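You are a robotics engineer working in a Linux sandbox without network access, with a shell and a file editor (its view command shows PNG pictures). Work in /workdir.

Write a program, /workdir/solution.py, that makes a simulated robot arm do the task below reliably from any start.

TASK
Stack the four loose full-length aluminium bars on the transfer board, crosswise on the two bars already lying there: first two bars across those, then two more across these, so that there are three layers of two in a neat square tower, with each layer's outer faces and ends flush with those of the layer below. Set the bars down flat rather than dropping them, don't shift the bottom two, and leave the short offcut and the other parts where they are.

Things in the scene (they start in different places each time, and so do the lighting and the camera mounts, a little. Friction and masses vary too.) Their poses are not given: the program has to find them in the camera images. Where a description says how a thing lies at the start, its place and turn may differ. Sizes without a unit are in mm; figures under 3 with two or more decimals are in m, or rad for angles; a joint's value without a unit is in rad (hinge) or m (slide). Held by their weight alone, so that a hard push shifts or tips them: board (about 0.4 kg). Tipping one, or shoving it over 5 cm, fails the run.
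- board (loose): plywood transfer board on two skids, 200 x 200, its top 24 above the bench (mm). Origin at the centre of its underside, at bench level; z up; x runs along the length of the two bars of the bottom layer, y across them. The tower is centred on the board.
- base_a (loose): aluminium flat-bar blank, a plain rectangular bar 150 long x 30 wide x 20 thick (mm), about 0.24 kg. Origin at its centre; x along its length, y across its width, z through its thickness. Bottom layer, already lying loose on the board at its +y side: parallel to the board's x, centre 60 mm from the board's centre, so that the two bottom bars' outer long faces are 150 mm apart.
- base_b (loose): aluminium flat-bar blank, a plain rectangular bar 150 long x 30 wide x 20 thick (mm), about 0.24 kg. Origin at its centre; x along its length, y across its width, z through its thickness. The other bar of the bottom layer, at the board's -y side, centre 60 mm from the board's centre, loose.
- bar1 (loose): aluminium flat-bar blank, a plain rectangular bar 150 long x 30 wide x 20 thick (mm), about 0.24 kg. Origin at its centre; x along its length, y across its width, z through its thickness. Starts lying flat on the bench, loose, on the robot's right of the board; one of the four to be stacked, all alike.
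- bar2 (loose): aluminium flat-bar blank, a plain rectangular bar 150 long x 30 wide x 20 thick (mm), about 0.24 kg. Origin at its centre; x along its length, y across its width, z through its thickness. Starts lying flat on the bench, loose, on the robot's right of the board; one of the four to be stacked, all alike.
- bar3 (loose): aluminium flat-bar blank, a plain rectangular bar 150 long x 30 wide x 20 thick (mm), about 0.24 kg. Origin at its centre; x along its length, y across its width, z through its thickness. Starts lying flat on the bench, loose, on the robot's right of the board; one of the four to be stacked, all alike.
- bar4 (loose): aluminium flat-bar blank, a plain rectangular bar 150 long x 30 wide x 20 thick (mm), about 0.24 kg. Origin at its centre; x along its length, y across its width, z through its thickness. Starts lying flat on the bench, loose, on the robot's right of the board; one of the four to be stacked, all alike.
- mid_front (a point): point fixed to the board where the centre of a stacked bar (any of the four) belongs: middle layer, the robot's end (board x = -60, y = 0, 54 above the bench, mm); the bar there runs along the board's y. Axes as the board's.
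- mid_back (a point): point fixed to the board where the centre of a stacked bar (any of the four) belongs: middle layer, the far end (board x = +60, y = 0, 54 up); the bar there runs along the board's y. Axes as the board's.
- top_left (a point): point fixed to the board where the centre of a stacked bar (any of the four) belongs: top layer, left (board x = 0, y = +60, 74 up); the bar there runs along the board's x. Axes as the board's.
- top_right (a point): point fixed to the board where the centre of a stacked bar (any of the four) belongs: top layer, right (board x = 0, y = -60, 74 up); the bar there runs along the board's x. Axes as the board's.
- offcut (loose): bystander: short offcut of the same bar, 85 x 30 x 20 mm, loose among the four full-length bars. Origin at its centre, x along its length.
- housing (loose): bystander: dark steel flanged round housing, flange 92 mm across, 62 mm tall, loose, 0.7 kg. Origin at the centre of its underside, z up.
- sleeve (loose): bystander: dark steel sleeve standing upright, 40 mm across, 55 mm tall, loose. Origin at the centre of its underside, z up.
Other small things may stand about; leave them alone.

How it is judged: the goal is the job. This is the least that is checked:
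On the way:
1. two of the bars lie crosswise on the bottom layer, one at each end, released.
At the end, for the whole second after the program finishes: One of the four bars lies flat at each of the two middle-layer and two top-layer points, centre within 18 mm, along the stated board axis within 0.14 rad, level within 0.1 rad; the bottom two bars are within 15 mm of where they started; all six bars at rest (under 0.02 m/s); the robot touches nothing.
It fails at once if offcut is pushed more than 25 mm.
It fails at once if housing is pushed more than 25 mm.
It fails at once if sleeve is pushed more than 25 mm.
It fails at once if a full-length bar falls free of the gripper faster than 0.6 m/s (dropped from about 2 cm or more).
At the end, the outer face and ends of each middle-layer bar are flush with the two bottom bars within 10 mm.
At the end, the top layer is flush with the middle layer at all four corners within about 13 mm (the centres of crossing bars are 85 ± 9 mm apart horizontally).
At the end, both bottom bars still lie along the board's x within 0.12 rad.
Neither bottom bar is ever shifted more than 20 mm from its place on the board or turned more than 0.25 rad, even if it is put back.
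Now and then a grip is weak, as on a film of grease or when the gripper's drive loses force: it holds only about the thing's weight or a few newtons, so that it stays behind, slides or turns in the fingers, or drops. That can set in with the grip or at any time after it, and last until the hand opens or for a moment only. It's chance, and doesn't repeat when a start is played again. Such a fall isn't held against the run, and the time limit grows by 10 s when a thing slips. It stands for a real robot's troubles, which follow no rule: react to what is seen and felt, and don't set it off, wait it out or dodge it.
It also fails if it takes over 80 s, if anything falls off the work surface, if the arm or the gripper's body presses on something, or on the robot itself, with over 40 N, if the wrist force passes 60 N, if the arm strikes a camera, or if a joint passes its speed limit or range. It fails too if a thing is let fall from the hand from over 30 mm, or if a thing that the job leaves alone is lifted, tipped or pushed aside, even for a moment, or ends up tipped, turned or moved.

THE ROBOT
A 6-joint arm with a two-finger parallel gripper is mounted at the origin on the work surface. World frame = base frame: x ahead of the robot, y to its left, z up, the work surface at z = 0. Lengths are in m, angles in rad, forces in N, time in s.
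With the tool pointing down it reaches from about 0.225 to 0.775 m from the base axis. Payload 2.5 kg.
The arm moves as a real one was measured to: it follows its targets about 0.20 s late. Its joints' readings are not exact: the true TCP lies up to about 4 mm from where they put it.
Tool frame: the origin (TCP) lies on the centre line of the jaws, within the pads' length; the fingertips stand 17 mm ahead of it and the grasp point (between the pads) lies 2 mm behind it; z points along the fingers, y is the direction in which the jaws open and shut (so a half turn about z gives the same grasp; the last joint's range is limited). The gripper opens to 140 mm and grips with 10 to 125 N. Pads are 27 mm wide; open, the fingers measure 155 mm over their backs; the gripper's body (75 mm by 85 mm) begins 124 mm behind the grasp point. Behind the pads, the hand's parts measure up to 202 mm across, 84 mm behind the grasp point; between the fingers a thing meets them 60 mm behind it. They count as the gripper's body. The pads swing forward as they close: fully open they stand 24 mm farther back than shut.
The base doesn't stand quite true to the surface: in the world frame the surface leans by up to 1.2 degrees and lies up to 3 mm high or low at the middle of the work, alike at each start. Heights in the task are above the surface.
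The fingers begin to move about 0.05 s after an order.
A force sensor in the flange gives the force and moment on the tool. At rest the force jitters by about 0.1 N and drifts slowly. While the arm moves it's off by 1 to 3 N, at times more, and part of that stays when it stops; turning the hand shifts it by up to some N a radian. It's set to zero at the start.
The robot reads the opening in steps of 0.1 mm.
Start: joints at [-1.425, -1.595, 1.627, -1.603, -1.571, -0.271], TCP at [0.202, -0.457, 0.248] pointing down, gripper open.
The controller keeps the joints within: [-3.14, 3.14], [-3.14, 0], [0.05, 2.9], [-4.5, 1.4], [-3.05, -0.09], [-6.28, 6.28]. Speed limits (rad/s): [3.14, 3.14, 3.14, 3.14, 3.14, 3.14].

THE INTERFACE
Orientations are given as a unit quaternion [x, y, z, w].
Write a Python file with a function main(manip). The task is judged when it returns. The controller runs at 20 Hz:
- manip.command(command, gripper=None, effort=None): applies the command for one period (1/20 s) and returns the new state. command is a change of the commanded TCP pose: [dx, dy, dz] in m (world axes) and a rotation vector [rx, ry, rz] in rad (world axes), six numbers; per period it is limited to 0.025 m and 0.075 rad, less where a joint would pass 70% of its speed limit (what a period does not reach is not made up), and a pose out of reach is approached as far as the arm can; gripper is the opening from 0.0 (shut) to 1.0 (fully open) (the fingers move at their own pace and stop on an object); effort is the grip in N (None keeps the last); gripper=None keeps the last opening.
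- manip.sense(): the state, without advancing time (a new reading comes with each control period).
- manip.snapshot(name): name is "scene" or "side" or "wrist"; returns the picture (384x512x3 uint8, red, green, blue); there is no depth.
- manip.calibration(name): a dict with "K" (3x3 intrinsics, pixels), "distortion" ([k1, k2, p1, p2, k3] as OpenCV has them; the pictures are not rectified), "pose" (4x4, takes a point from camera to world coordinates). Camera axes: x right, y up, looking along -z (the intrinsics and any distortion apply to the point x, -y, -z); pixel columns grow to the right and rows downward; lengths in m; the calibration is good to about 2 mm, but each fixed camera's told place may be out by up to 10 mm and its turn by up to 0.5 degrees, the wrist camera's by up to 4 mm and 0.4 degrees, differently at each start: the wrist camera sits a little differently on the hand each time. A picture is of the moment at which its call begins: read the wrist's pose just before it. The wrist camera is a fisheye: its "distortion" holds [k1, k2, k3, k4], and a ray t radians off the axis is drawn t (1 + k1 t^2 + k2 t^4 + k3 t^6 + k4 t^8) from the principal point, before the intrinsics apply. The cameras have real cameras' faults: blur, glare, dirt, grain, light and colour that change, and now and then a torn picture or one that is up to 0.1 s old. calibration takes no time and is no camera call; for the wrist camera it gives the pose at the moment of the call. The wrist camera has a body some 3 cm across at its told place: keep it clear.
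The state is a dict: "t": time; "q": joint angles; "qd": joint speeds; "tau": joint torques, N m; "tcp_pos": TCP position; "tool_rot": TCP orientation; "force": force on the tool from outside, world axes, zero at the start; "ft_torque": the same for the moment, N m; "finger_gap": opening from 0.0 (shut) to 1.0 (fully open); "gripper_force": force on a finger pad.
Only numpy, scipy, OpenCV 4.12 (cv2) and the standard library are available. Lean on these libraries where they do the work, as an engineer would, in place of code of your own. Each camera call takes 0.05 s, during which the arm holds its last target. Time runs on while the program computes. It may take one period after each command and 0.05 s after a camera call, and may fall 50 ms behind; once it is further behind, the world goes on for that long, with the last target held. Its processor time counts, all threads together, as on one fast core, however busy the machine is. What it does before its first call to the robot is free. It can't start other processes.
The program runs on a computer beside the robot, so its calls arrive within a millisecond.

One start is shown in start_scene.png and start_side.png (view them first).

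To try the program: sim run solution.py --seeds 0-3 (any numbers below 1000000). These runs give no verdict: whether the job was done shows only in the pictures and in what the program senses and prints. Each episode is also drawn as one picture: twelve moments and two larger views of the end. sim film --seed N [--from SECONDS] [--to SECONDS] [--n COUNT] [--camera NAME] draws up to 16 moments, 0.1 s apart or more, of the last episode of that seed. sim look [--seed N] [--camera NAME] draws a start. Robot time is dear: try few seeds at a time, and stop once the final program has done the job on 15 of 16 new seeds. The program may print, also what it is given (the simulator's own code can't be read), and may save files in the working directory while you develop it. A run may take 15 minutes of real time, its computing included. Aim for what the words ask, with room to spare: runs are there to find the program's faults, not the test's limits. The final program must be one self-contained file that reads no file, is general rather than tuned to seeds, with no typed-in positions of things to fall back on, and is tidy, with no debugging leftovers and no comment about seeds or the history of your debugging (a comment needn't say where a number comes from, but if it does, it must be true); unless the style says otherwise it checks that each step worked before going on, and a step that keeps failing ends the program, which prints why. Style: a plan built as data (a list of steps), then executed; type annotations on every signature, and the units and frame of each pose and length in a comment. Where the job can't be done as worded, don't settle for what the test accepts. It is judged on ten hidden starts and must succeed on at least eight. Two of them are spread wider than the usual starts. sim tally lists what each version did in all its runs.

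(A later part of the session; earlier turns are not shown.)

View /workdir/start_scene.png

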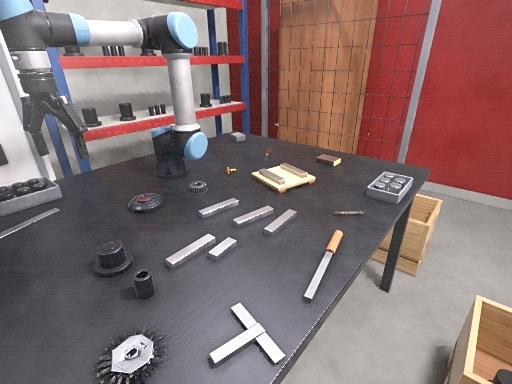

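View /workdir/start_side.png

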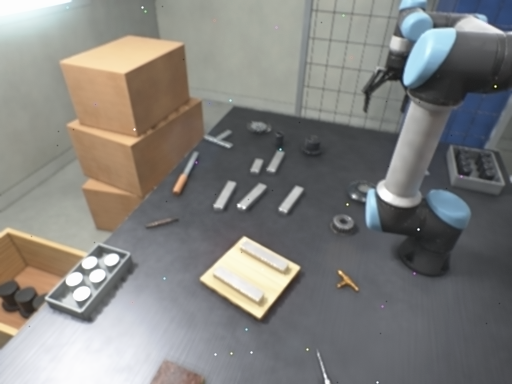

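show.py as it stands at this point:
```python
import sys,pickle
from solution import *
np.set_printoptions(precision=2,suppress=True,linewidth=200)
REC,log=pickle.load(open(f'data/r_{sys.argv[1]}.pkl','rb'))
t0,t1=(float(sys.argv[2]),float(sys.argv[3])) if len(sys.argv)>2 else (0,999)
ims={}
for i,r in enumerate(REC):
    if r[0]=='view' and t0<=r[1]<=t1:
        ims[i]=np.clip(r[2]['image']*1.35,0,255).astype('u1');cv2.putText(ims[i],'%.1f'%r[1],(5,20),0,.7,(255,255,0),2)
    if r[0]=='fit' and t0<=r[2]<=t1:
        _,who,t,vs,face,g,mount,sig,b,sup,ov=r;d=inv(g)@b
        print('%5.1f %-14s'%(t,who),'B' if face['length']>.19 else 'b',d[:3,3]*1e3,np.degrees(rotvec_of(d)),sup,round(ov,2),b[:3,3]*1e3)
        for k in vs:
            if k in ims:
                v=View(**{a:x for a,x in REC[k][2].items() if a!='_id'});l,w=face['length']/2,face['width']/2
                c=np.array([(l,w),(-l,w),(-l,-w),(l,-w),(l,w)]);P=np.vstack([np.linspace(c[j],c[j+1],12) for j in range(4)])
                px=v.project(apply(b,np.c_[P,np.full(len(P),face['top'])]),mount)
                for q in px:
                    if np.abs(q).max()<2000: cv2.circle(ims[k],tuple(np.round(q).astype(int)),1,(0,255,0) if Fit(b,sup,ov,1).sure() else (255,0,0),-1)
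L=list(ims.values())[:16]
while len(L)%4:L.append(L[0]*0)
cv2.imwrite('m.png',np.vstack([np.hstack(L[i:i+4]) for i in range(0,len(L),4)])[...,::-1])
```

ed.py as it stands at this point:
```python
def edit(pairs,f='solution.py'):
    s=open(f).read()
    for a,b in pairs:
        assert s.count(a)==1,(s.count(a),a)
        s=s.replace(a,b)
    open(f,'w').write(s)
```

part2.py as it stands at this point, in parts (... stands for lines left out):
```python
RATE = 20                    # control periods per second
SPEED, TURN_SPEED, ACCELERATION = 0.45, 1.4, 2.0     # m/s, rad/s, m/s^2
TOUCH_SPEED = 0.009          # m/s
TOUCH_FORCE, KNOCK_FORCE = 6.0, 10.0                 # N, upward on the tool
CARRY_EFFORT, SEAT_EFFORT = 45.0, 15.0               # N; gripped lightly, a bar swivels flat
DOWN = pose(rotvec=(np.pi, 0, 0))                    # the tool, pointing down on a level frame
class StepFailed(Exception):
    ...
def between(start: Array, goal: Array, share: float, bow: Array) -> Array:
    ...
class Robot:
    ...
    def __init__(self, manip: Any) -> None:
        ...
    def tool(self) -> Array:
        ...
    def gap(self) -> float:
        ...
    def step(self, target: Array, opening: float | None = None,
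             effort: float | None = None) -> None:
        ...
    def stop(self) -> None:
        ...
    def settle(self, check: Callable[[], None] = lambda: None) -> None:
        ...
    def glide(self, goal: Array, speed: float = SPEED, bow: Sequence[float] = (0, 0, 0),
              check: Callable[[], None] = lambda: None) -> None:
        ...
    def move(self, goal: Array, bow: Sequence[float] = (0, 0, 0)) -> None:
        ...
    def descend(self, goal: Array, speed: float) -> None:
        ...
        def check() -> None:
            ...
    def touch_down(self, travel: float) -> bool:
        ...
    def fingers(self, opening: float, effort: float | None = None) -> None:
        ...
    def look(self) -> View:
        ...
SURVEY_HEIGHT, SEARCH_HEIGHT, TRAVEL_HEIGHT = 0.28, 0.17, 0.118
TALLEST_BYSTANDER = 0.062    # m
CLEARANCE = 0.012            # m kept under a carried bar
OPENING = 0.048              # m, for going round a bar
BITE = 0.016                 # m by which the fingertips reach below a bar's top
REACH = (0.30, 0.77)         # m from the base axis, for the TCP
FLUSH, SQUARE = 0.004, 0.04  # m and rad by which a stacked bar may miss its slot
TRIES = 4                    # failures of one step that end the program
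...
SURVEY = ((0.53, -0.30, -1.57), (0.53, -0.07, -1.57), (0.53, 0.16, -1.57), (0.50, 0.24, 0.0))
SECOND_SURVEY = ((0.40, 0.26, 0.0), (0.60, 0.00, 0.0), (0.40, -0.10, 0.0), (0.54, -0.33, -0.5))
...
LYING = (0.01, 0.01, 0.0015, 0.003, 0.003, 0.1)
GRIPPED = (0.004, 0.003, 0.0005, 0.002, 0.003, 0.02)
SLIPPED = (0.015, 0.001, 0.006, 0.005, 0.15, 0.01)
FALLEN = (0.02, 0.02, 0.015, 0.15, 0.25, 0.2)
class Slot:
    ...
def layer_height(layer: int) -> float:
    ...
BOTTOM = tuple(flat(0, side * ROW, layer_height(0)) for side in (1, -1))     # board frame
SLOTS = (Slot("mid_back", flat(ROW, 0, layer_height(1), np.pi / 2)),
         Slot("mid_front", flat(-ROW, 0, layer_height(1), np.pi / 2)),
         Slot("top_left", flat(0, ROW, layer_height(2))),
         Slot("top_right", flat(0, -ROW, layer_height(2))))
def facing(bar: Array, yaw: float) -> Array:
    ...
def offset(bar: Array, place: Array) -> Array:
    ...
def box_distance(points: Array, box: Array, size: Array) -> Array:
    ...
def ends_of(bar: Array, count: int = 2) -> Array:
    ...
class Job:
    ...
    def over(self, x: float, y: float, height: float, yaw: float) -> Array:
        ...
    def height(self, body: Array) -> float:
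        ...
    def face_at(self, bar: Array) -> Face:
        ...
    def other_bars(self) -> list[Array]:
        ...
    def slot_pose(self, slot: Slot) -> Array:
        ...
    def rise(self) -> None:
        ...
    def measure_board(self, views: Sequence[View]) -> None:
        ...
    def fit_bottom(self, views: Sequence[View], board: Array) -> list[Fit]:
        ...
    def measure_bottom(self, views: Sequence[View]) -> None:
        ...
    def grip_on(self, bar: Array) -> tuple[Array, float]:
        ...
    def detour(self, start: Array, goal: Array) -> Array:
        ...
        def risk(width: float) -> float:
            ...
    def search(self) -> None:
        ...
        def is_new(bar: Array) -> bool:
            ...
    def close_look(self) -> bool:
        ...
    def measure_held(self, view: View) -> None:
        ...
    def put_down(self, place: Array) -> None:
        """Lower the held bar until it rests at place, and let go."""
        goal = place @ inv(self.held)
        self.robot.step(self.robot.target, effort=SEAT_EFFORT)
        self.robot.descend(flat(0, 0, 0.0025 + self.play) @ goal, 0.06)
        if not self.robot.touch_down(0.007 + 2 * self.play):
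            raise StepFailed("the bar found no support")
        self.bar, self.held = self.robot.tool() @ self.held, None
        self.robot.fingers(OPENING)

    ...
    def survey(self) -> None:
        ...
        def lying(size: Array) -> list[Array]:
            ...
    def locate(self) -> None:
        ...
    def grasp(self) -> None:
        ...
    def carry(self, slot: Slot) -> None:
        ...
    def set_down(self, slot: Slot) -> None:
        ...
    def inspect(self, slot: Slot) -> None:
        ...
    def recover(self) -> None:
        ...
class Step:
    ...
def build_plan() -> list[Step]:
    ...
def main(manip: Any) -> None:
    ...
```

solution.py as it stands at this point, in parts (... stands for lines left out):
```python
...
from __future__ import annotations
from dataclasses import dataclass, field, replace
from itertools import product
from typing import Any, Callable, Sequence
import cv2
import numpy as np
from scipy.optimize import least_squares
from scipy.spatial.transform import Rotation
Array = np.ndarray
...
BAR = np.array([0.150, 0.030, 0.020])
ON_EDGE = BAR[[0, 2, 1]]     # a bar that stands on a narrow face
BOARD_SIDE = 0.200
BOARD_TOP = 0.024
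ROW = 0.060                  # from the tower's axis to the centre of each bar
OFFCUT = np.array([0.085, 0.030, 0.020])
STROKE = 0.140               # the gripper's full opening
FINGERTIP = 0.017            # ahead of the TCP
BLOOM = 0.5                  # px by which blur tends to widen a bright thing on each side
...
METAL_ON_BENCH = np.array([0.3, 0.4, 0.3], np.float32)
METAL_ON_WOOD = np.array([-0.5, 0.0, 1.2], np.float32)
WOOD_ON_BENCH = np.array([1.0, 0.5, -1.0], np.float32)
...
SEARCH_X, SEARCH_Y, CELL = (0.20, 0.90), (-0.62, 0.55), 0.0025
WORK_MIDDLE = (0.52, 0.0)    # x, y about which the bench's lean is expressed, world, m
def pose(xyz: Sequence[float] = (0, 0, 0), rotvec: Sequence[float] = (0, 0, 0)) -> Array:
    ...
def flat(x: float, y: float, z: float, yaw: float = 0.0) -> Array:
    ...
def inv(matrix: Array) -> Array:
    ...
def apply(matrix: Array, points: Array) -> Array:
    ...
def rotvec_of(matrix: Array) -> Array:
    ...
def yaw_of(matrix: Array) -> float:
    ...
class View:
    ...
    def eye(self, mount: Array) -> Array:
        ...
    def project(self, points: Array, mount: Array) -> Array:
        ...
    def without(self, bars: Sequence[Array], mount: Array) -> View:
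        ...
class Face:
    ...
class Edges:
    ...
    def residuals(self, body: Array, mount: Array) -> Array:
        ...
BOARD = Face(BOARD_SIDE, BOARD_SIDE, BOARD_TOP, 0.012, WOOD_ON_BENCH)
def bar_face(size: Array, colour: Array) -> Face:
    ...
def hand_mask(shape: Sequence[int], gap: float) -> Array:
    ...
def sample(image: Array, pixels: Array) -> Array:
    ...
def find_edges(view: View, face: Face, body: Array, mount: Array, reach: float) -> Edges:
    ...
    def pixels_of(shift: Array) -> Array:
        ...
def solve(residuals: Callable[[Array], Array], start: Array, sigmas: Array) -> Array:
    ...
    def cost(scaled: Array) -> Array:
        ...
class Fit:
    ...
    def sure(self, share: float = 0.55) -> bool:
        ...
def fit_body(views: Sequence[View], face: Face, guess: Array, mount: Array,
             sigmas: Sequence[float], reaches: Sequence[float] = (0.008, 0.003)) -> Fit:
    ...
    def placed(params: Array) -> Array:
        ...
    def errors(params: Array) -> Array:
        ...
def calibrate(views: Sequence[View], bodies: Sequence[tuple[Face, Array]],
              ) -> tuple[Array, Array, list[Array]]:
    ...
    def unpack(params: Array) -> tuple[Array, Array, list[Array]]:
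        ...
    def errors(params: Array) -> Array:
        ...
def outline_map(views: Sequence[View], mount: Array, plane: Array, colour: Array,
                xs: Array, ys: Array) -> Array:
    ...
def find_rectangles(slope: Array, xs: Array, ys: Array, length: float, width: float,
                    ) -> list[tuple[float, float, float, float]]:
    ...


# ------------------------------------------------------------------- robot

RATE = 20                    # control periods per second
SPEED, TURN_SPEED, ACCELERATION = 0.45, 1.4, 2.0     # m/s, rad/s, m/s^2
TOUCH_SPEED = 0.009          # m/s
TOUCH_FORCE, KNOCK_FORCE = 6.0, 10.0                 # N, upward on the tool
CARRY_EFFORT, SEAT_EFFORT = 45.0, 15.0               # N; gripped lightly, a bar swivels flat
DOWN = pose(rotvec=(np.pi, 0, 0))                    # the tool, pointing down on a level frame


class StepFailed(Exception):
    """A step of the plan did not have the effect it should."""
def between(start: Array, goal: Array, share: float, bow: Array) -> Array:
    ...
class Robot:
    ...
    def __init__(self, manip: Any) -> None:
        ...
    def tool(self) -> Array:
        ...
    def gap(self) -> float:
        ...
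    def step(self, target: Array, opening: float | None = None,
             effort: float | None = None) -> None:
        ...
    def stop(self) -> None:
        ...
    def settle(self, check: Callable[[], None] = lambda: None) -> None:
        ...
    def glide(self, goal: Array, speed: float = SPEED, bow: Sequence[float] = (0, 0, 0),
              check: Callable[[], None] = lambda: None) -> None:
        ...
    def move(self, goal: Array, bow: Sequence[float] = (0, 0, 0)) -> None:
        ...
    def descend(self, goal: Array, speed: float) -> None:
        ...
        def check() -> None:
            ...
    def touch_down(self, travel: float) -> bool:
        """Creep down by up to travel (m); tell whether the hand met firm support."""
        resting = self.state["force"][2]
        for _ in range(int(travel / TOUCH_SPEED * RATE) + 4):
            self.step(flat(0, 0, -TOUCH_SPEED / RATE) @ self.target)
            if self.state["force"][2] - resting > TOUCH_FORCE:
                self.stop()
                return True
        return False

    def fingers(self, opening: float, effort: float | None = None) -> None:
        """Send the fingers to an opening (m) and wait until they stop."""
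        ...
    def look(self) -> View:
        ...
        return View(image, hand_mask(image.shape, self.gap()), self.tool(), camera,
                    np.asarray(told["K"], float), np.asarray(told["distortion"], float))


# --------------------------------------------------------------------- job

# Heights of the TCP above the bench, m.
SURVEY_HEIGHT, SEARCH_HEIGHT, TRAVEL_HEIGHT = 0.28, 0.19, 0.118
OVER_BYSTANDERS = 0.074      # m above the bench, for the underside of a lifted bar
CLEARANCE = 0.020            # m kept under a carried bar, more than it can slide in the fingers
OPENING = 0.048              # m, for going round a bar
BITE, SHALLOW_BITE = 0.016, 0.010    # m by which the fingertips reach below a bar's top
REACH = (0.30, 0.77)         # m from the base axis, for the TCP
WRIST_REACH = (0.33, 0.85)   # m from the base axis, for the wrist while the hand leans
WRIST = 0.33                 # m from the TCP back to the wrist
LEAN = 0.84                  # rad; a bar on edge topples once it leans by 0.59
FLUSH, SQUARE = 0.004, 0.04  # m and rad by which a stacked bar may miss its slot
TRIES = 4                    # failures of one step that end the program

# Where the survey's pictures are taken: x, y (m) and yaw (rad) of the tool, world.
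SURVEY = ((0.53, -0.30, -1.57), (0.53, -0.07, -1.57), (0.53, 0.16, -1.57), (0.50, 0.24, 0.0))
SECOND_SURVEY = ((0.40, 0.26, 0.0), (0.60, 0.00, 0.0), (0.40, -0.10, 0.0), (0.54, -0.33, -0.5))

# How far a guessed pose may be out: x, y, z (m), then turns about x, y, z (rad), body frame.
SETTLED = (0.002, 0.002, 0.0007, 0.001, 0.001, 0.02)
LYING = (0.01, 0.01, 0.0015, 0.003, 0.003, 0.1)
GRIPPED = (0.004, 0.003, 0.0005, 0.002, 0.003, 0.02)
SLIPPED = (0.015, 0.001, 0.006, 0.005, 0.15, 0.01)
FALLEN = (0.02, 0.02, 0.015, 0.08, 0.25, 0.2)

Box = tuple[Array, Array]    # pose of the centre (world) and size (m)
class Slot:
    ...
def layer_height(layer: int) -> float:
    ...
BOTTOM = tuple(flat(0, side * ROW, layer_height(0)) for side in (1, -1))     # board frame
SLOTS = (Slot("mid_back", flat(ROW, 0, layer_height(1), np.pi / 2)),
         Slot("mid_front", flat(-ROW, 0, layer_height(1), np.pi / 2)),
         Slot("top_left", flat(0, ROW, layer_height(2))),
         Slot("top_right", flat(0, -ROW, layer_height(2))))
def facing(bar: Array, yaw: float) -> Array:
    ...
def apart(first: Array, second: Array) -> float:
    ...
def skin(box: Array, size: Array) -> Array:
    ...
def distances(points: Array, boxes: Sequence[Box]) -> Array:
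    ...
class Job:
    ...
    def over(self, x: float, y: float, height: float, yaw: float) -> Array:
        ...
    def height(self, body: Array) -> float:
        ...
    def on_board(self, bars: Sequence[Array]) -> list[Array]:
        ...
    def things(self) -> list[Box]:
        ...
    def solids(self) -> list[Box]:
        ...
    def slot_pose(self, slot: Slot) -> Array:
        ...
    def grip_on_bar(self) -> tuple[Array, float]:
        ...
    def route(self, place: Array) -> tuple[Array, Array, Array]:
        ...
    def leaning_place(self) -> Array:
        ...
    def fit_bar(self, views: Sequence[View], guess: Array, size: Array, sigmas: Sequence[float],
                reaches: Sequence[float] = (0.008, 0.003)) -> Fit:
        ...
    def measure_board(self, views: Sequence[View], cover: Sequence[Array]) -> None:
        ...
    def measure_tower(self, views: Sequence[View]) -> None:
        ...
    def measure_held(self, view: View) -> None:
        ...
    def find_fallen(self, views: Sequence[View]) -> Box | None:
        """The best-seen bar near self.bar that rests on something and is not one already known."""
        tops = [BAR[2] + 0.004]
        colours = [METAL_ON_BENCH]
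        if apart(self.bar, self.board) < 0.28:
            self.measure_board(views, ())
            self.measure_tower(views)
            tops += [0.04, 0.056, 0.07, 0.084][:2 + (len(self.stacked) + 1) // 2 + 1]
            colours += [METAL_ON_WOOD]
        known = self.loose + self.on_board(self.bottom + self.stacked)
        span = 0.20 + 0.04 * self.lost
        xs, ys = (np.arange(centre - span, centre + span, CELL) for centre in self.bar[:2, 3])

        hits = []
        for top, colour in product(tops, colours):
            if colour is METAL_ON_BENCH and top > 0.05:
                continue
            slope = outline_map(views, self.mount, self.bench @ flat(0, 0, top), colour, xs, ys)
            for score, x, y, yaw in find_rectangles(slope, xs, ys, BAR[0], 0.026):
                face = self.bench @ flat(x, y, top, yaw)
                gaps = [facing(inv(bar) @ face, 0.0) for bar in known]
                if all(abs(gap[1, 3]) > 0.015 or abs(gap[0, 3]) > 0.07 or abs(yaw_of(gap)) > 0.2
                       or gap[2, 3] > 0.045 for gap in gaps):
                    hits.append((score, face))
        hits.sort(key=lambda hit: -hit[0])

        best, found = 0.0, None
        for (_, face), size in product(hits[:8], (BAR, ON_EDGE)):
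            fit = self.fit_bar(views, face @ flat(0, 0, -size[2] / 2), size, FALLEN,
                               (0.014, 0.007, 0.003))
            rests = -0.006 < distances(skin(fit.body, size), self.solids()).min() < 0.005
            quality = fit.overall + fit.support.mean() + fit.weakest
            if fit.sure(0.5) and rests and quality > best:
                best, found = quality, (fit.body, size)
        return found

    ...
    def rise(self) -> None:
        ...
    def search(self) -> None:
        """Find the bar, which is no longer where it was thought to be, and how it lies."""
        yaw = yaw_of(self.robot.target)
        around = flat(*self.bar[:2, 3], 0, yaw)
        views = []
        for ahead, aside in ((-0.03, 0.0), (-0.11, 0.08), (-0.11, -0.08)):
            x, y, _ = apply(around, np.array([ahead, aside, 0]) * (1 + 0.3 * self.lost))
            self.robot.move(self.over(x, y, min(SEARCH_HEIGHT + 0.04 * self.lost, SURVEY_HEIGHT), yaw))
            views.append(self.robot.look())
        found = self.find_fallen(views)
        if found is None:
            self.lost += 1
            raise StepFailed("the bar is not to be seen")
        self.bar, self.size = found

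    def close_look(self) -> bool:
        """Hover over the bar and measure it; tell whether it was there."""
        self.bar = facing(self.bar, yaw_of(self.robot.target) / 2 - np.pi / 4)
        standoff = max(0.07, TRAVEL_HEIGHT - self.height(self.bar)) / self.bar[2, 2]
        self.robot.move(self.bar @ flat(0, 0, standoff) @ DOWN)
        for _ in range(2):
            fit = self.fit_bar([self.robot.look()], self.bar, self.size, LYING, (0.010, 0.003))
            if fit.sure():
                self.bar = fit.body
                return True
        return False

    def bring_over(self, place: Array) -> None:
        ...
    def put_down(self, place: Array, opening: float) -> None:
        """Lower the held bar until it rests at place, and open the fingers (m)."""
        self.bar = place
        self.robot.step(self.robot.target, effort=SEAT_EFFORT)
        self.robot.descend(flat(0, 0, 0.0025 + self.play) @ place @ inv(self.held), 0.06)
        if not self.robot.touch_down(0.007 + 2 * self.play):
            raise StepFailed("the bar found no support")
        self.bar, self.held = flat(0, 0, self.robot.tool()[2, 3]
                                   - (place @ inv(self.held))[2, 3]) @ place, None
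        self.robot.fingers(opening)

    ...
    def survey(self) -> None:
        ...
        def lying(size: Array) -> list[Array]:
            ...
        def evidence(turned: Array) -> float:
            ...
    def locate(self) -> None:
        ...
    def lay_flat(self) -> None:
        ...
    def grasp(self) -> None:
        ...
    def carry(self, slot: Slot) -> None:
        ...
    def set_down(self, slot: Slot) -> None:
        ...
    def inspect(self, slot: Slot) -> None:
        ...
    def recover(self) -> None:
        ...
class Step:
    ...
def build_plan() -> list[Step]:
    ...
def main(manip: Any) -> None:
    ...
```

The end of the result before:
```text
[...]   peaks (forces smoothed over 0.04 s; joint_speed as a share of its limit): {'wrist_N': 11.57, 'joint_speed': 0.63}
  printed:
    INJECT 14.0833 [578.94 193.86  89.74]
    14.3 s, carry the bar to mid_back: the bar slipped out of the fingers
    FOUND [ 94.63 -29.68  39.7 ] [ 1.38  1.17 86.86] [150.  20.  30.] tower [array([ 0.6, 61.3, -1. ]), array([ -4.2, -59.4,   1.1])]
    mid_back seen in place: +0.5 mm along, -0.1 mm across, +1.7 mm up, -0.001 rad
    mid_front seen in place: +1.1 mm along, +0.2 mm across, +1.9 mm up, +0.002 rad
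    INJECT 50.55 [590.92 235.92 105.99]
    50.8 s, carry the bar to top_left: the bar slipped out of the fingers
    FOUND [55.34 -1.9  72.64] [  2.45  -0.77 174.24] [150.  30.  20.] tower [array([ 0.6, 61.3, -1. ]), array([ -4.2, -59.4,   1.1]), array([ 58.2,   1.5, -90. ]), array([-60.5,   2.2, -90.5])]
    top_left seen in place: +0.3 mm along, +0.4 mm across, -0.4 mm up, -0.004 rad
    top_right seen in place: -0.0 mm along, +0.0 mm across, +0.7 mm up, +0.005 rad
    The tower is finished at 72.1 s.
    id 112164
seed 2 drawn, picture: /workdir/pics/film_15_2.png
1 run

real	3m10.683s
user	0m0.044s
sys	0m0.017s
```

```bash
cd /workdir; sim film --seed 2 --from 20 --to 32 --n 16 --camera side; python3 show.py 112164 14 62 | grep -v fit_barx | cut -c1-150 | head -90
```

View /workdir/m.png

```text
picture: /workdir/pics/part_0_2.png
 18.5 measure_board  B [ 0.21  2.15 -0.8 ] [-0.   -0.    0.01] [0.41 1.   1.   0.92] 0.83 [522.79 327.18   1.4 ]
 18.5 fit_bar        b [-3.91 -0.26 -2.38] [-0.01 -0.03  2.15] [0.5 1.  1.  1. ] 0.94 [495.39 274.21  33.68]
 18.5 fit_bar        b [-0.23 -0.39 -1.29] [ 0.01 -0.02 -0.07] [0.75 0.83 1.   1.  ] 0.93 [548.11 382.89  35.09]
 19.2 fit_bar        b [-0.47  4.89 -1.82] [-1.87  0.3  -0.51] [0.75 0.67 0.14 1.  ] 0.62 [593.33 263.94  45.45]
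 19.2 fit_bar        b [-0.4  -0.19 -1.3 ] [ 1.39  1.16 -0.78] [1.   0.67 0.91 1.  ] 0.91 [597.9  261.81  40.92]
 19.2 fit_bar        b [-0.54  7.52 14.39] [-1.39  0.4  -0.53] [0.75 0.73 0.14 1.  ] 0.63 [593.18 263.94  45.66]
 19.2 fit_bar        b [-0.41  2.25 14.58] [ 1.19  1.14 -0.78] [1.   0.67 0.91 1.  ] 0.91 [597.94 261.77  40.79]
 19.3 fit_bar        b [ -0.56   5.22 -15.34] [-0.41  0.5  -0.53] [0.75 0.73 0.14 1.  ] 0.63 [593.   264.01  45.93]
 19.3 fit_bar        b [ -0.38  -0.09 -15.12] [ 1.9   1.2  -0.79] [1.   0.67 0.91 1.  ] 0.91 [597.81 261.87  41.1 ]
 19.4 fit_bar        b [-0.54  7.52 14.39] [-1.39  0.4  -0.53] [0.75 0.73 0.14 1.  ] 0.63 [593.18 263.94  45.66]
 19.4 fit_bar        b [-0.41  2.25 14.58] [ 1.19  1.14 -0.78] [1.   0.67 0.91 1.  ] 0.91 [597.94 261.77  40.79]
 19.4 fit_bar        b [ 15.56  -0.37 -21.45] [ 0.51 -3.83  0.24] [1.   0.   0.95 0.82] 0.8 [495.03 334.1   11.  ]
 19.4 fit_bar        b [ 10.49  -0.3  -14.85] [-0.01  1.52  0.26] [1.   0.   1.   0.68] 0.82 [499.64 331.96  12.56]
 19.5 fit_bar        b [-0.54  7.47 30.27] [-1.71  0.38 -0.53] [0.75 0.73 0.14 1.  ] 0.63 [593.23 263.91  45.54]
 19.5 fit_bar        b [-0.4   2.16 30.34] [ 0.87  1.05 -0.76] [1.   0.67 0.91 1.  ] 0.91 [598.03 261.74  40.56]
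 19.6 fit_bar        b [-10.2   -3.45  -1.39] [ 0.34 -0.14  2.42] [1.   0.   0.94 0.  ] 0.81 [429.02 325.    15.49]
 19.6 fit_bar        b [-10.31   1.48  -1.28] [-0.02  0.01  2.5 ] [1.   0.   0.94 0.  ] 0.81 [424.5  327.1   10.64]
 19.6 fit_bar        b [13.09 -0.38 -5.79] [ 0.53 -3.99  0.24] [1.   0.   0.95 0.86] 0.81 [495.   334.12  10.66]
 19.6 fit_bar        b [ 8.04 -0.32  0.76] [-0.08  1.31  0.27] [1.   0.   1.   0.82] 0.87 [499.6  332.    12.17]
 20.9 fit_bar        b [ 0.56 -1.12  1.58] [-0.    0.04  0.32] [1.   1.   1.   0.91] 0.97 [596.71 261.82  42.55]
 22.4 fit_bar        b [ 0.06 -1.35  0.01] [ 0.    0.02 -0.2 ] [1.   1.   1.   0.57] 0.86 [595.7  262.43  43.03]
 29.8 fit_bar        b [-0.24 -4.16  0.61] [ 0.    0.03 -0.72] [1. 1. 1. 1.] 1.0 [569.76  18.63  10.45]
 31.4 fit_bar        b [-0.18 -1.46 -0.04] [ 0.    0.01 -0.17] [1. 0. 1. 1.] 1.0 [568.67  18.9   10.85]
 31.4 fit_bar        b [-0.67 -1.32 -1.83] [ 0.02  2.06 -0.15] [1.   0.   1.   0.86] 0.94 [568.84  19.38   9.06]
 33.5 fit_bar        b [-0.15  0.22 -0.02] [-0.    0.03 -0.34] [1.   1.   1.   0.14] 0.71 [577.   304.13  75.37]
 33.5 measure_board  B [-1.   -0.14  0.08] [ 0.    0.   -0.06] [1. 1. 0. 1.] 1.0 [521.83 327.45   2.29]
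 36.0 measure_board  B [ 0.29 -0.23  0.03] [-0.   -0.    0.04] [1.  1.  0.5 1. ] 0.95 [522.   327.13   2.24]
 36.0 fit_bar        b [-0.29  0.37 -0.16] [-0.    0.01 -0.  ] [1.   0.67 1.   0.56] 0.85 [576.37 304.77  57.39]
 38.0 fit_bar        b [ 0.02 -1.14  0.23] [-0.    0.02  0.02] [1. 1. 1. 1.] 1.0 [ 418.6  -127.     10.25]
 39.7 fit_bar        b [-0.28 -1.2  -0.01] [-0.    0.02 -0.38] [1.   1.   1.   0.71] 0.91 [ 418.16 -126.32   10.67]
 42.3 fit_bar        b [-0.1  -0.23 -0.1 ] [-0.    0.02  0.04] [1.   0.   1.   0.71] 0.88 [465.74 351.91  76.44]
 42.3 fit_bar        b [-1.08 -0.15 -3.38] [0.   5.52 0.24] [1.   0.   0.83 0.71] 0.82 [466.18 352.8   73.16]
 42.3 measure_board  B [-0.36  0.52  0.2 ] [-0.01 -0.01 -0.03] [0.67 1.   0.33 1.  ] 1.0 [521.89 327.74   2.41]
 44.7 measure_board  B [ 0.45 -0.82  0.07] [-0.   -0.01  0.06] [0.67 1.   0.67 1.  ] 0.97 [521.97 326.81   2.28]
 44.7 fit_bar        b [-0.25  0.29 -0.19] [-0.    0.01  0.17] [1.   0.   0.89 0.91] 0.92 [466.38 353.13  58.69]
 47.0 fit_bar        b [-0.07  0.45  0.1 ] [0.   0.02 0.09] [1. 1. 1. 1.] 1.0 [ 693.24 -120.41    8.12]
 48.6 fit_bar        b [-0.14 -1.38 -0.1 ] [ 0.   -0.01 -0.43] [1.   0.67 1.   1.  ] 1.0 [ 692.13 -120.7     8.54]
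 54.9 measure_board  B [ 0.47 -1.16 -1.12] [-0.01 -0.01 -0.04] [0.83 1.   0.94 1.  ] 0.94 [521.92 325.57   1.07]
 55.0 fit_bar        b [-0.18  1.53 -0.43] [ 0.01 -0.   -0.64] [1.   1.   0.85 0.7 ] 0.8 [467.84 351.47  58.24]
 55.0 fit_bar        b [ 0.23  0.49 -2.1 ] [-0.    0.    0.13] [0.88 1.   0.55 0.5 ] 0.64 [576.63 302.79  55.27]
 55.0 fit_bar        b [-0.03  0.41 -0.89] [0.   0.01 0.03] [0. 0. 1. 1.] 1.0 [494.62 272.99  35.17]
 55.0 fit_bar        b [-0.   -0.06  0.04] [ 0.    0.   -0.34] [0. 0. 1. 1.] 1.0 [547.26 381.2   36.41]
 55.7 fit_bar        b [ 2.46  0.47 -1.36] [ 2.44 -0.8  -1.4 ] [0.67 1.   0.95 1.  ] 0.91 [572.39 301.13  74.3 ]
 55.7 fit_bar        b [ 1.72 -0.2   8.23] [-5.15 -1.37 -1.85] [0.5  0.   0.52 0.78] 0.52 [573.4  301.34  78.89]
 55.8 fit_bar        b [-0.04  2.97 12.58] [ 2.43 -0.81 -1.4 ] [0.67 1.   0.95 1.  ] 0.91 [572.4  301.13  74.24]
 55.8 fit_bar        b [-1.94  2.31 20.51] [-4.81 -0.35 -1.78] [0.5  0.   0.3  0.33] 0.32 [574.41 300.8   77.16]
 55.9 fit_bar        b [ -0.81   3.07 -28.85] [ 6.76  2.21 -2.82] [1.   0.83 0.32 0.39] 0.54 [496.76 269.39  47.17]
 55.9 fit_bar        b [-3.76  0.83 -4.17] [ 0.98  6.32 -3.78] [1.   0.   0.47 0.55] 0.5 [500.45 270.35  66.83]
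 55.9 fit_bar        b [  2.37   4.06 -38.67] [ 3.87  1.2  -0.89] [0.5  0.67 0.64 0.84] 0.71 [545.81 381.33  37.71]
 55.9 fit_bar        b [  3.08   5.13 -21.13] [ 0.58 11.42  0.71] [0.5  0.5  0.64 0.4 ] 0.5 [544.82 380.55  50.26]
 56.0 fit_bar        b [ 3.78 -2.69 -3.53] [ 0.66 -5.46 -0.28] [0.25 0.33 0.27 0.41] 0.32 [557.36 335.52  12.47]
 56.0 fit_bar        b [ 0.36 -2.35 14.35] [-1.75 -4.51 -0.04] [0.25 0.   0.55 0.55] 0.41 [560.31 333.53  25.31]
 56.0 fit_bar        b [ 0.97  5.92 42.49] [ 2.43 -0.63  6.6 ] [0.67 1.   0.95 1.  ] 0.91 [572.4  301.14  74.16]
 56.0 fit_bar        b [-0.13  3.49 48.21] [0.34 9.17 2.65] [0.58 0.75 0.19 0.6 ] 0.46 [574.73 302.46  74.87]
 56.1 fit_bar        b [-2.12  0.92 -7.16] [-2.82 -8.57 -1.57] [0.5  0.33 0.18 0.19] 0.25 [558.87 270.56  24.41]
 56.1 fit_bar        b [-1.75  0.66  1.54] [  2.32 -14.75   1.44] [0.   0.75 0.23 0.06] 0.24 [559.09 270.94  28.11]
 56.2 fit_bar        b [ 2.45  0.84 16.2 ] [ -1.38 -14.33   3.95] [0.33 0.25 0.09 0.29] 0.21 [558.22 270.92  31.77]
 56.2 fit_bar        b [ 4.31 -1.46  7.23] [-2.12 -5.75 -0.12] [0.5  0.58 0.18 0.24] 0.32 [560.21 273.1   17.8 ]
 57.5 fit_bar        b [-0.92  0.    0.12] [ 0.   -0.01  0.18] [1.   1.   1.   0.82] 0.93 [571.6  301.59  74.44]
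 59.1 fit_bar        b [-0.01 -1.12 -0.25] [ 0.   -0.06 -0.3 ] [1.   1.   1.   0.57] 0.86 [571.31 300.68  74.69]
 60.4 fit_bar        b [-0.43  0.    0.02] [ 0.    0.   -0.01] [1.   1.   1.   0.86] 0.95 [544.81 381.15  96.1 ]
 60.4 measure_board  B [-0.16  0.3   0.06] [-0.   -0.    0.03] [1. 0. 1. 1.] 1.0 [521.91 325.9    2.26]
```

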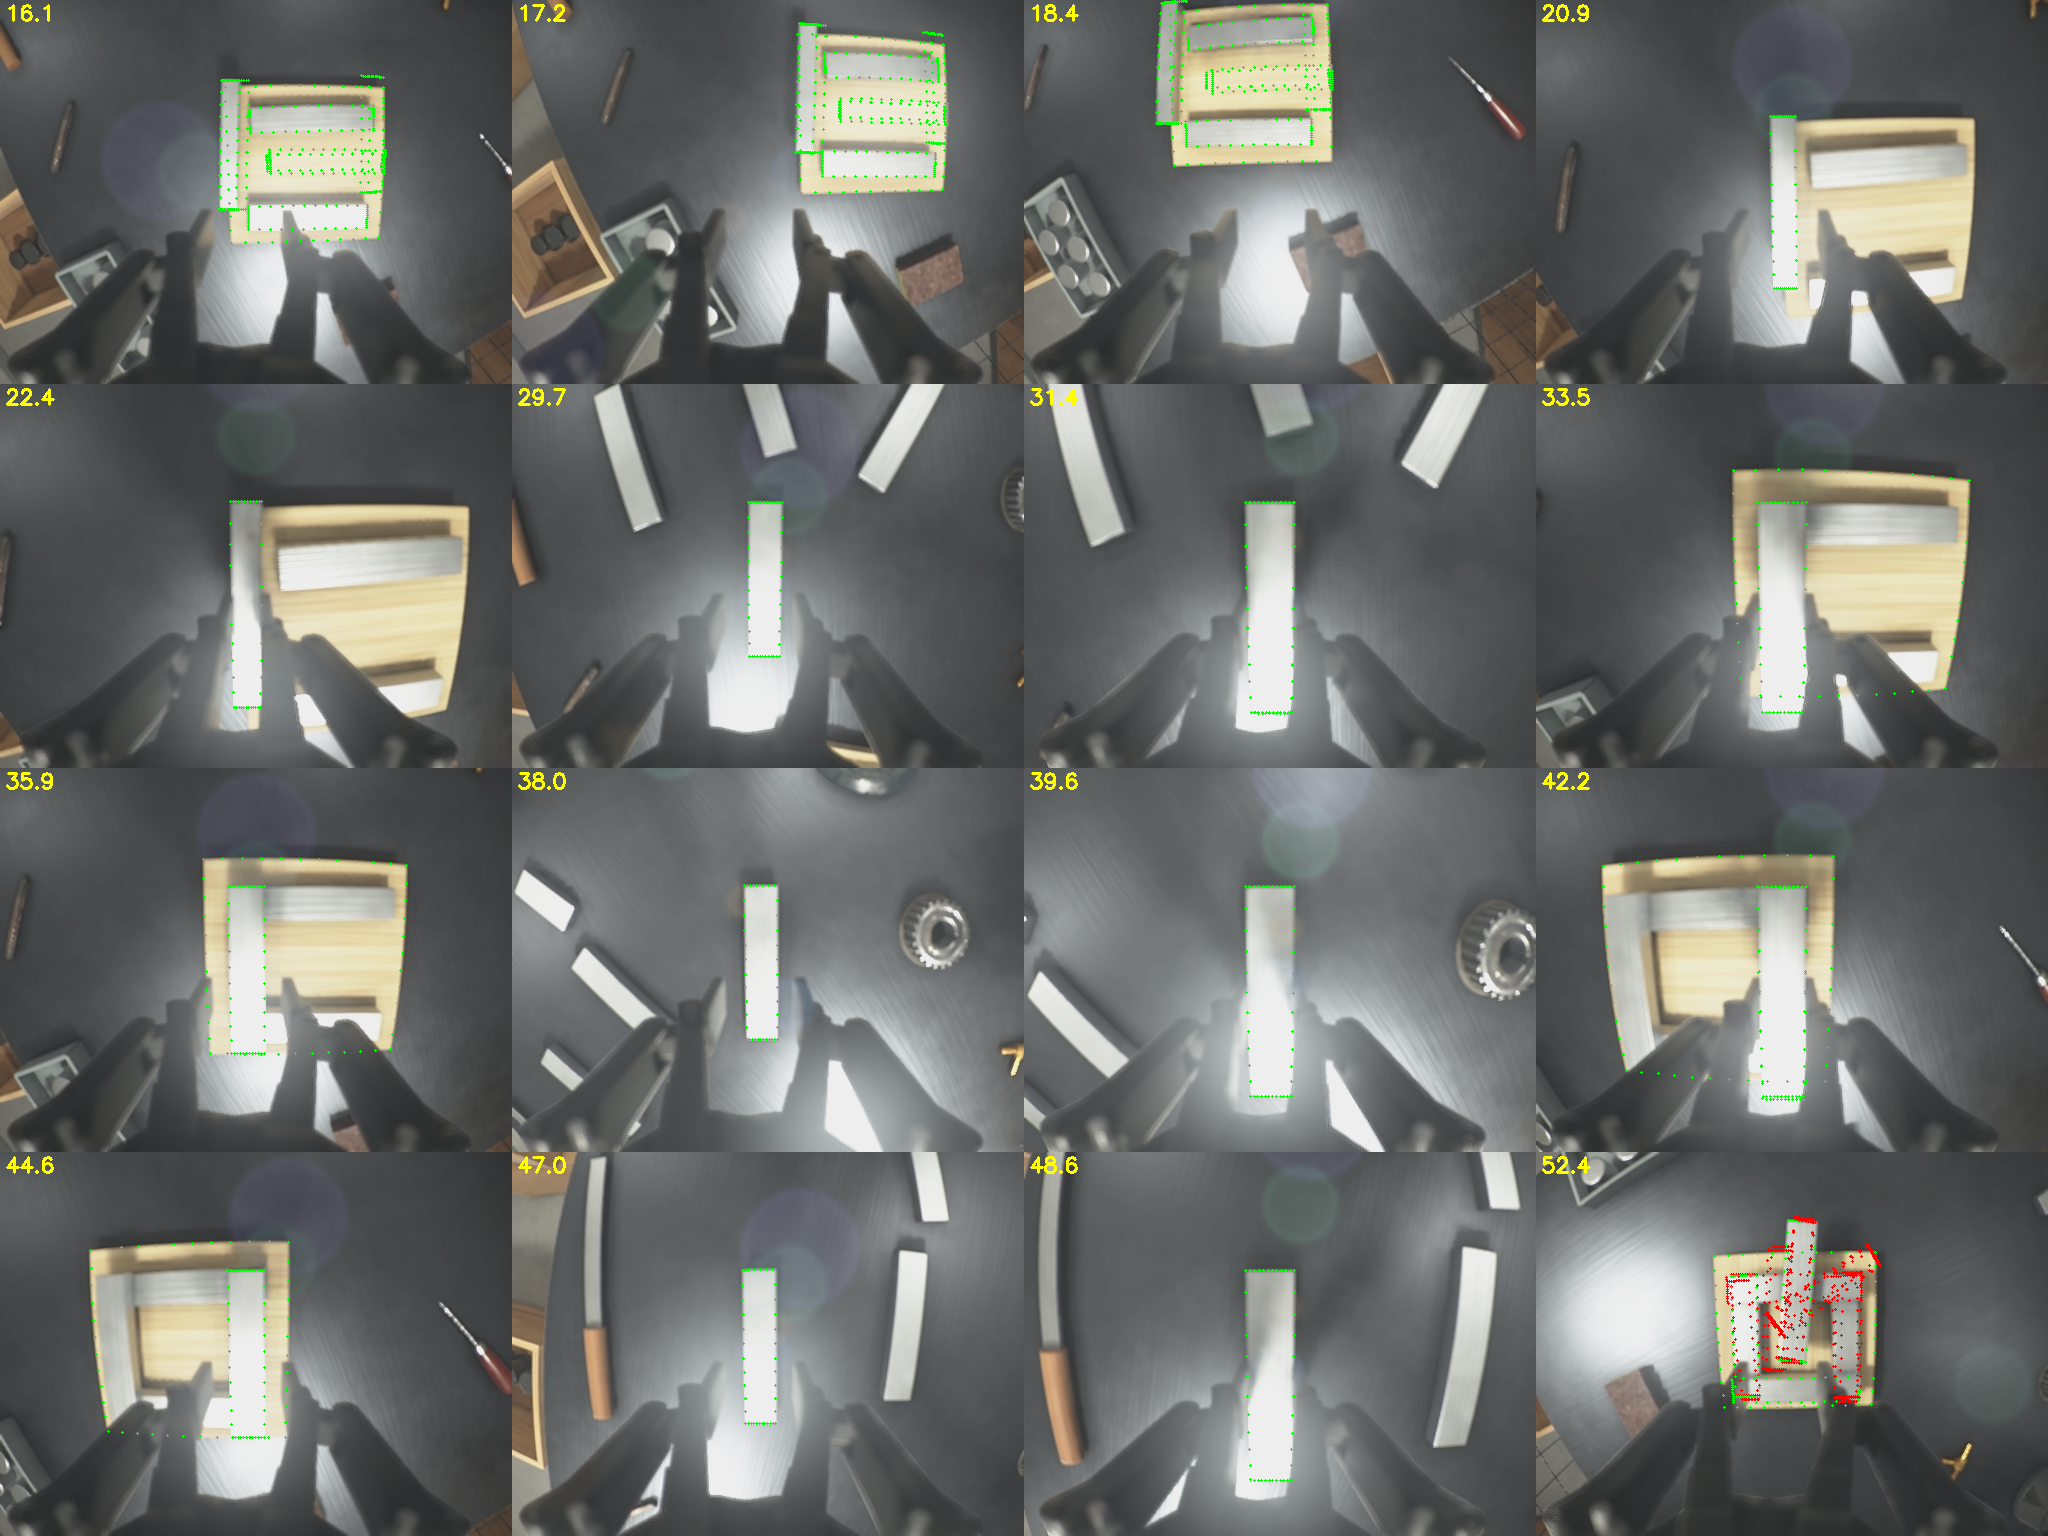

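View /workdir/pics/part_0_2.png

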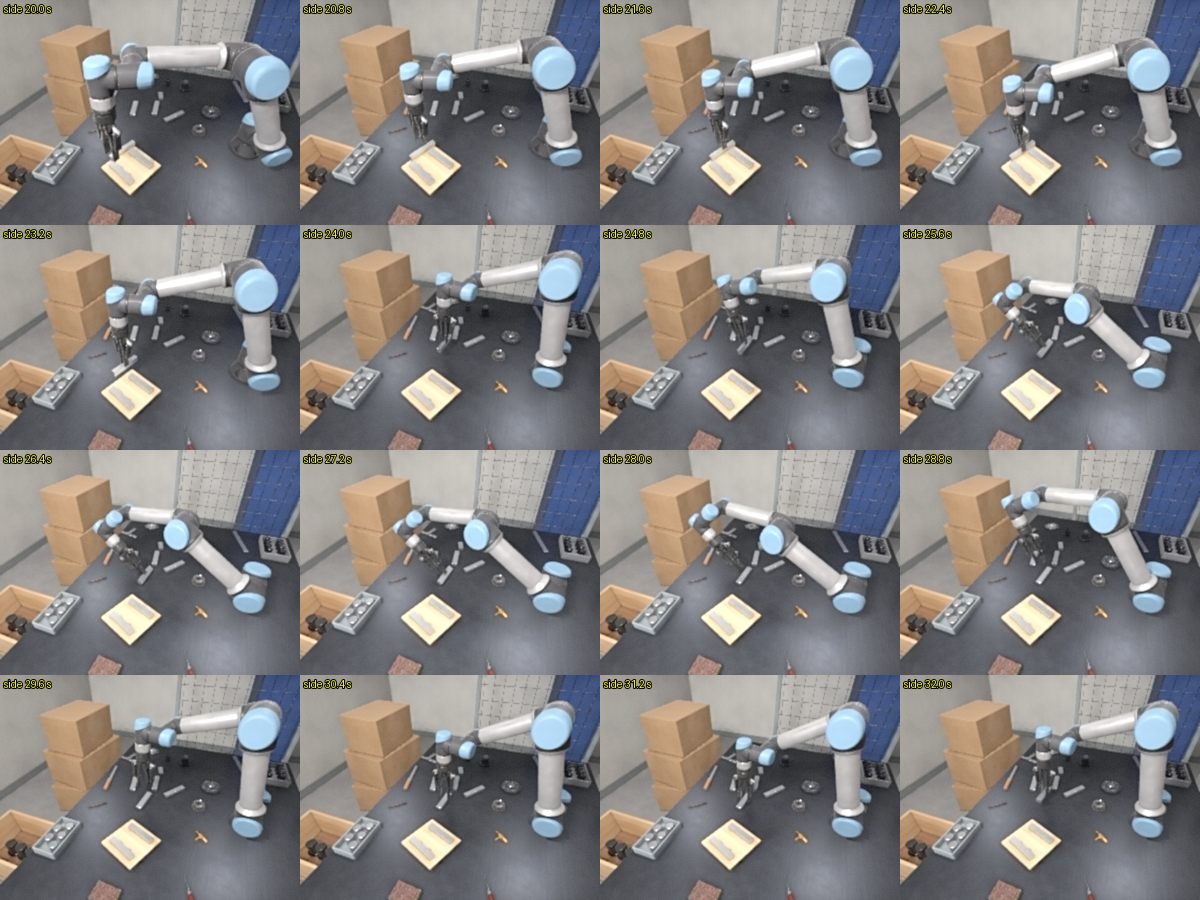

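```bash
cd /workdir; python3 - <<'E'
from ed import edit
edit([
('''        """Creep down by up to travel (m); tell whether the hand met firm support."""''','''        """Creep down by up to travel (m); tell whether the held bar came to rest on something."""'''),
('''                return True
        return False

    def fingers''','''                return True
        # A weak grip passes on no firm push, but the bar's weight still comes off the hand.
        return bool(self.state["force"][2] - resting > UNLOADED_FORCE)

    def fingers'''),
("TOUCH_FORCE, KNOCK_FORCE = 6.0, 10.0                 # N, upward on the tool","UNLOADED_FORCE, TOUCH_FORCE, KNOCK_FORCE = 1.5, 6.0, 10.0    # N, upward on the tool"),
('''        for ahead, aside in ((-0.03, 0.0), (-0.11, 0.08), (-0.11, -0.08)):
            x, y, _ = apply(around, np.array([ahead, aside, 0]) * (1 + 0.3 * self.lost))
            self.robot.move(self.over(x, y, min(SEARCH_HEIGHT + 0.04 * self.lost, SURVEY_HEIGHT), yaw))
''','''        height = SEARCH_HEIGHT if self.lost <= 1 else SURVEY_HEIGHT
        for ahead, aside in SEARCH_SPOTS:
            x, y, _ = apply(around, np.array([ahead, aside, 0]) * (1 + 0.2 * self.lost))
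            self.robot.move(self.over(x, y, height, yaw))
'''),
("SURVEY_HEIGHT, SEARCH_HEIGHT, TRAVEL_HEIGHT = 0.28, 0.19, 0.118","SURVEY_HEIGHT, SEARCH_HEIGHT, TRAVEL_HEIGHT = 0.28, 0.20, 0.118"),
('''(0.54, -0.33, -0.5))
''','''(0.54, -0.33, -0.5))
# Where a search's pictures are taken: the TCP ahead of and beside the missing bar, m.
SEARCH_SPOTS = ((0.0, 0.0), (-0.07, 0.07), (-0.07, -0.07))
'''),
('''            tops += [0.04, 0.056, 0.07, 0.084][:2 + (len(self.stacked) + 1) // 2 + 1]
''','''            highest = max(self.height(bar) for bar in self.on_board(self.bottom + self.stacked))
            tops = np.arange(tops[0], highest + 2 * BAR[2], 0.016)
'''),
("if fit.sure(0.5) and rests and","if fit.sure() and rests and"),
('''        self.bar, self.held = flat(0, 0, self.robot.tool()[2, 3]
                                   - (place @ inv(self.held))[2, 3]) @ place, None
''','''        self.bar, self.held = self.robot.tool() @ self.held, None
'''),
])
E
(cat solution.py devhook.py; echo "DROPS.update({2:0.24,5:0.15})") > dev.py; time sim run dev.py --seeds 4-7 | cut -c1-250
```

```text
seed 4: ran (63.5 s, 4.45 s of it while the program computed)
  peaks (forces smoothed over 0.04 s; joint_speed as a share of its limit): {'wrist_N': 9.74, 'joint_speed': 0.5}
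  printed:
    mid_back seen in place: +0.3 mm along, -0.3 mm across, -0.5 mm up, +0.004 rad
    INJECT 22.925 [507.92 111.27  89.42]
    23.2 s, carry the bar to mid_front: the bar slipped out of the fingers
    FOUND [  10.39 -151.24   24.97] [  1.75 -11.08  84.59] [150.  30.  20.] tower [array([ 0.8, 58.5, -1.2]), array([  1.6, -57.5,   1.1]), array([ 61.6,  -1. , -90.3])]
    mid_front seen in place: +0.4 mm along, -0.3 mm across, +1.2 mm up, +0.005 rad
    top_left seen in place: +0.2 mm along, -0.2 mm across, -0.9 mm up, +0.002 rad
    INJECT 53.8583 [534.45 116.23 104.47]
    54.1 s, carry the bar to top_right: the bar slipped out of the fingers
    FOUND [  39.05 -119.76    8.54] [   1.37   -0.8  -178.08] [150.  30.  20.] tower [array([ 0.8, 58.5, -1.2]), array([  1.6, -57.5,   1.1]), array([ 61.8,  -0.5, -90.3]), array([-56.7,   1. , -90.4]), array([ 2.1, 61. , -0. ])]
    60.7 s, grasp the bar for top_right: there is no room for the fingers beside the bar
    61.1 s, grasp the bar for top_right: there is no room for the fingers beside the bar
    61.5 s, grasp the bar for top_right: there is no room for the fingers beside the bar
    61.9 s, grasp the bar for top_right: there is no room for the fingers beside the bar
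    Giving up: 'grasp the bar for top_right' failed 4 times.
    id 111934
seed 5: ran (73.62 s, 4.07 s of it while the program computed)
  peaks (forces smoothed over 0.04 s; joint_speed as a share of its limit): {'wrist_N': 12.01, 'joint_speed': 0.5}
  printed:
    mid_back seen in place: +0.1 mm along, -0.2 mm across, +0.6 mm up, +0.005 rad
    INJECT 21.7917 [500.67  39.61  92.03]
    22.0 s, carry the bar to mid_front: the bar slipped out of the fingers
    FOUND [ -63.47 -151.64   22.57] [-2.17 -9.76 90.92] [150.  30.  20.] tower [array([-2.9, 59.2, -1.8]), array([ -3.1, -57.6,  -0.5]), array([ 56.9,   0.3, -90.9])]
    mid_front seen in place: +0.3 mm along, -0.3 mm across, +0.4 mm up, -0.002 rad
    top_left seen in place: +0.0 mm along, +0.1 mm across, +0.4 mm up, +0.003 rad
    INJECT 49.65 [539.99  74.75 105.26]
    49.9 s, carry the bar to top_right: the bar slipped out of the fingers
    FOUND [ -10.15 -142.82   12.79] [   3.68   -0.09 -172.12] [150.  20.  30.] tower [array([-2.9, 59.2, -1.8]), array([ -3.1, -57.6,  -0.5]), array([ 57.9,  -0.6, -91.2]), array([-62.6,   2.9, -91.3]), array([-2.4, 61. , -1.1])]
    top_right seen in place: +0.2 mm along, -0.1 mm across, +0.6 mm up, +0.006 rad
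    The tower is finished at 72.3 s.
    id 111187
seed 6: ran (68.18 s, 4.43 s of it while the program computed)
  peaks (forces smoothed over 0.04 s; joint_speed as a share of its limit): {'wrist_N': 10.15, 'joint_speed': 0.41}
  printed:
    13.9 s, carry the bar to mid_back: the bar slipped out of the fingers
    INJECT 18.0 [488.99 134.7   96.14]
    18.2 s, carry the bar to mid_back: the bar slipped out of the fingers
    FOUND [  14.09 -153.6    22.41] [ -2.92 -10.33 101.93] [150.  30.  20.] tower [array([ 1.9, 60.1, -0.4]), array([  0.4, -61.6,   0.8])]
    mid_back seen in place: -0.3 mm along, -0.7 mm across, -0.9 mm up, -0.003 rad
    mid_front seen in place: +0.2 mm along, -0.6 mm across, +1.3 mm up, -0.007 rad
    INJECT 45.2083 [514.03 259.49 116.11]
    45.5 s, carry the bar to top_left: the bar slipped out of the fingers
    FOUND [ -4.42 -15.25  72.9 ] [  1.77  -0.4  171.5 ] [150.  30.  20.] tower [array([ 1.9, 60.1, -0.4]), array([  0.4, -61.6,   0.8]), array([ 62.2,  -1.4, -90.1]), array([-58.7,  -1.6, -90.3])]
    top_left seen in place: +0.2 mm along, -0.0 mm across, +0.2 mm up, -0.002 rad
    top_right seen in place: -0.5 mm along, -0.0 mm across, +0.8 mm up, +0.001 rad
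    The tower is finished at 66.8 s.
    id 110629
seed 7: ran (75.45 s, 4.95 s of it while the program computed)
  peaks (forces smoothed over 0.04 s; joint_speed as a share of its limit): {'wrist_N': 11.71, 'joint_speed': 0.54}
  printed:
    mid_back seen in place: +0.5 mm along, -0.0 mm across, +2.8 mm up, +0.004 rad
    INJECT 22.3 [451.32  35.9   94.08]
    22.6 s, carry the bar to mid_front: the bar slipped out of the fingers
    FOUND [  15.93 -152.05   22.67] [ -0.64 -11.    98.63] [150.  30.  20.] tower [array([-0.9, 61.1,  0.9]), array([  1. , -59.6,  -0.5]), array([ 60.4,   1.2, -89.4])]
    mid_front seen in place: +0.2 mm along, +0.2 mm across, +1.2 mm up, +0.009 rad
    top_left seen in place: +0.5 mm along, -0.2 mm across, +0.7 mm up, +0.007 rad
    INJECT 51.5083 [479.27  67.36 106.68]
    51.8 s, carry the bar to top_right: the bar slipped out of the fingers
    FOUND [  25.93 -135.13   13.67] [  -1.82    0.29 -172.95] [150.  20.  30.] tower [array([-0.9, 61.1,  0.9]), array([  1. , -59.6,  -0.5]), array([ 60.2,   1.3, -89.8]), array([-60.2,   0.5, -89.4]), array([ 0.8, 61.8,  0.7])]
    top_right seen in place: +0.2 mm along, -0.6 mm across, +0.5 mm up, +0.004 rad
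    The tower is finished at 74.0 s.
    id 109662
seed 4 drawn, picture: /workdir/pics/film_19_4.png
seed 5 drawn, picture: /workdir/pics/film_19_5.png
seed 6 drawn, picture: /workdir/pics/film_19_6.png
seed 7 drawn, picture: /workdir/pics/film_19_7.png
4 run

real	3m49.712s
user	0m0.080s
sys	0m0.021s
```

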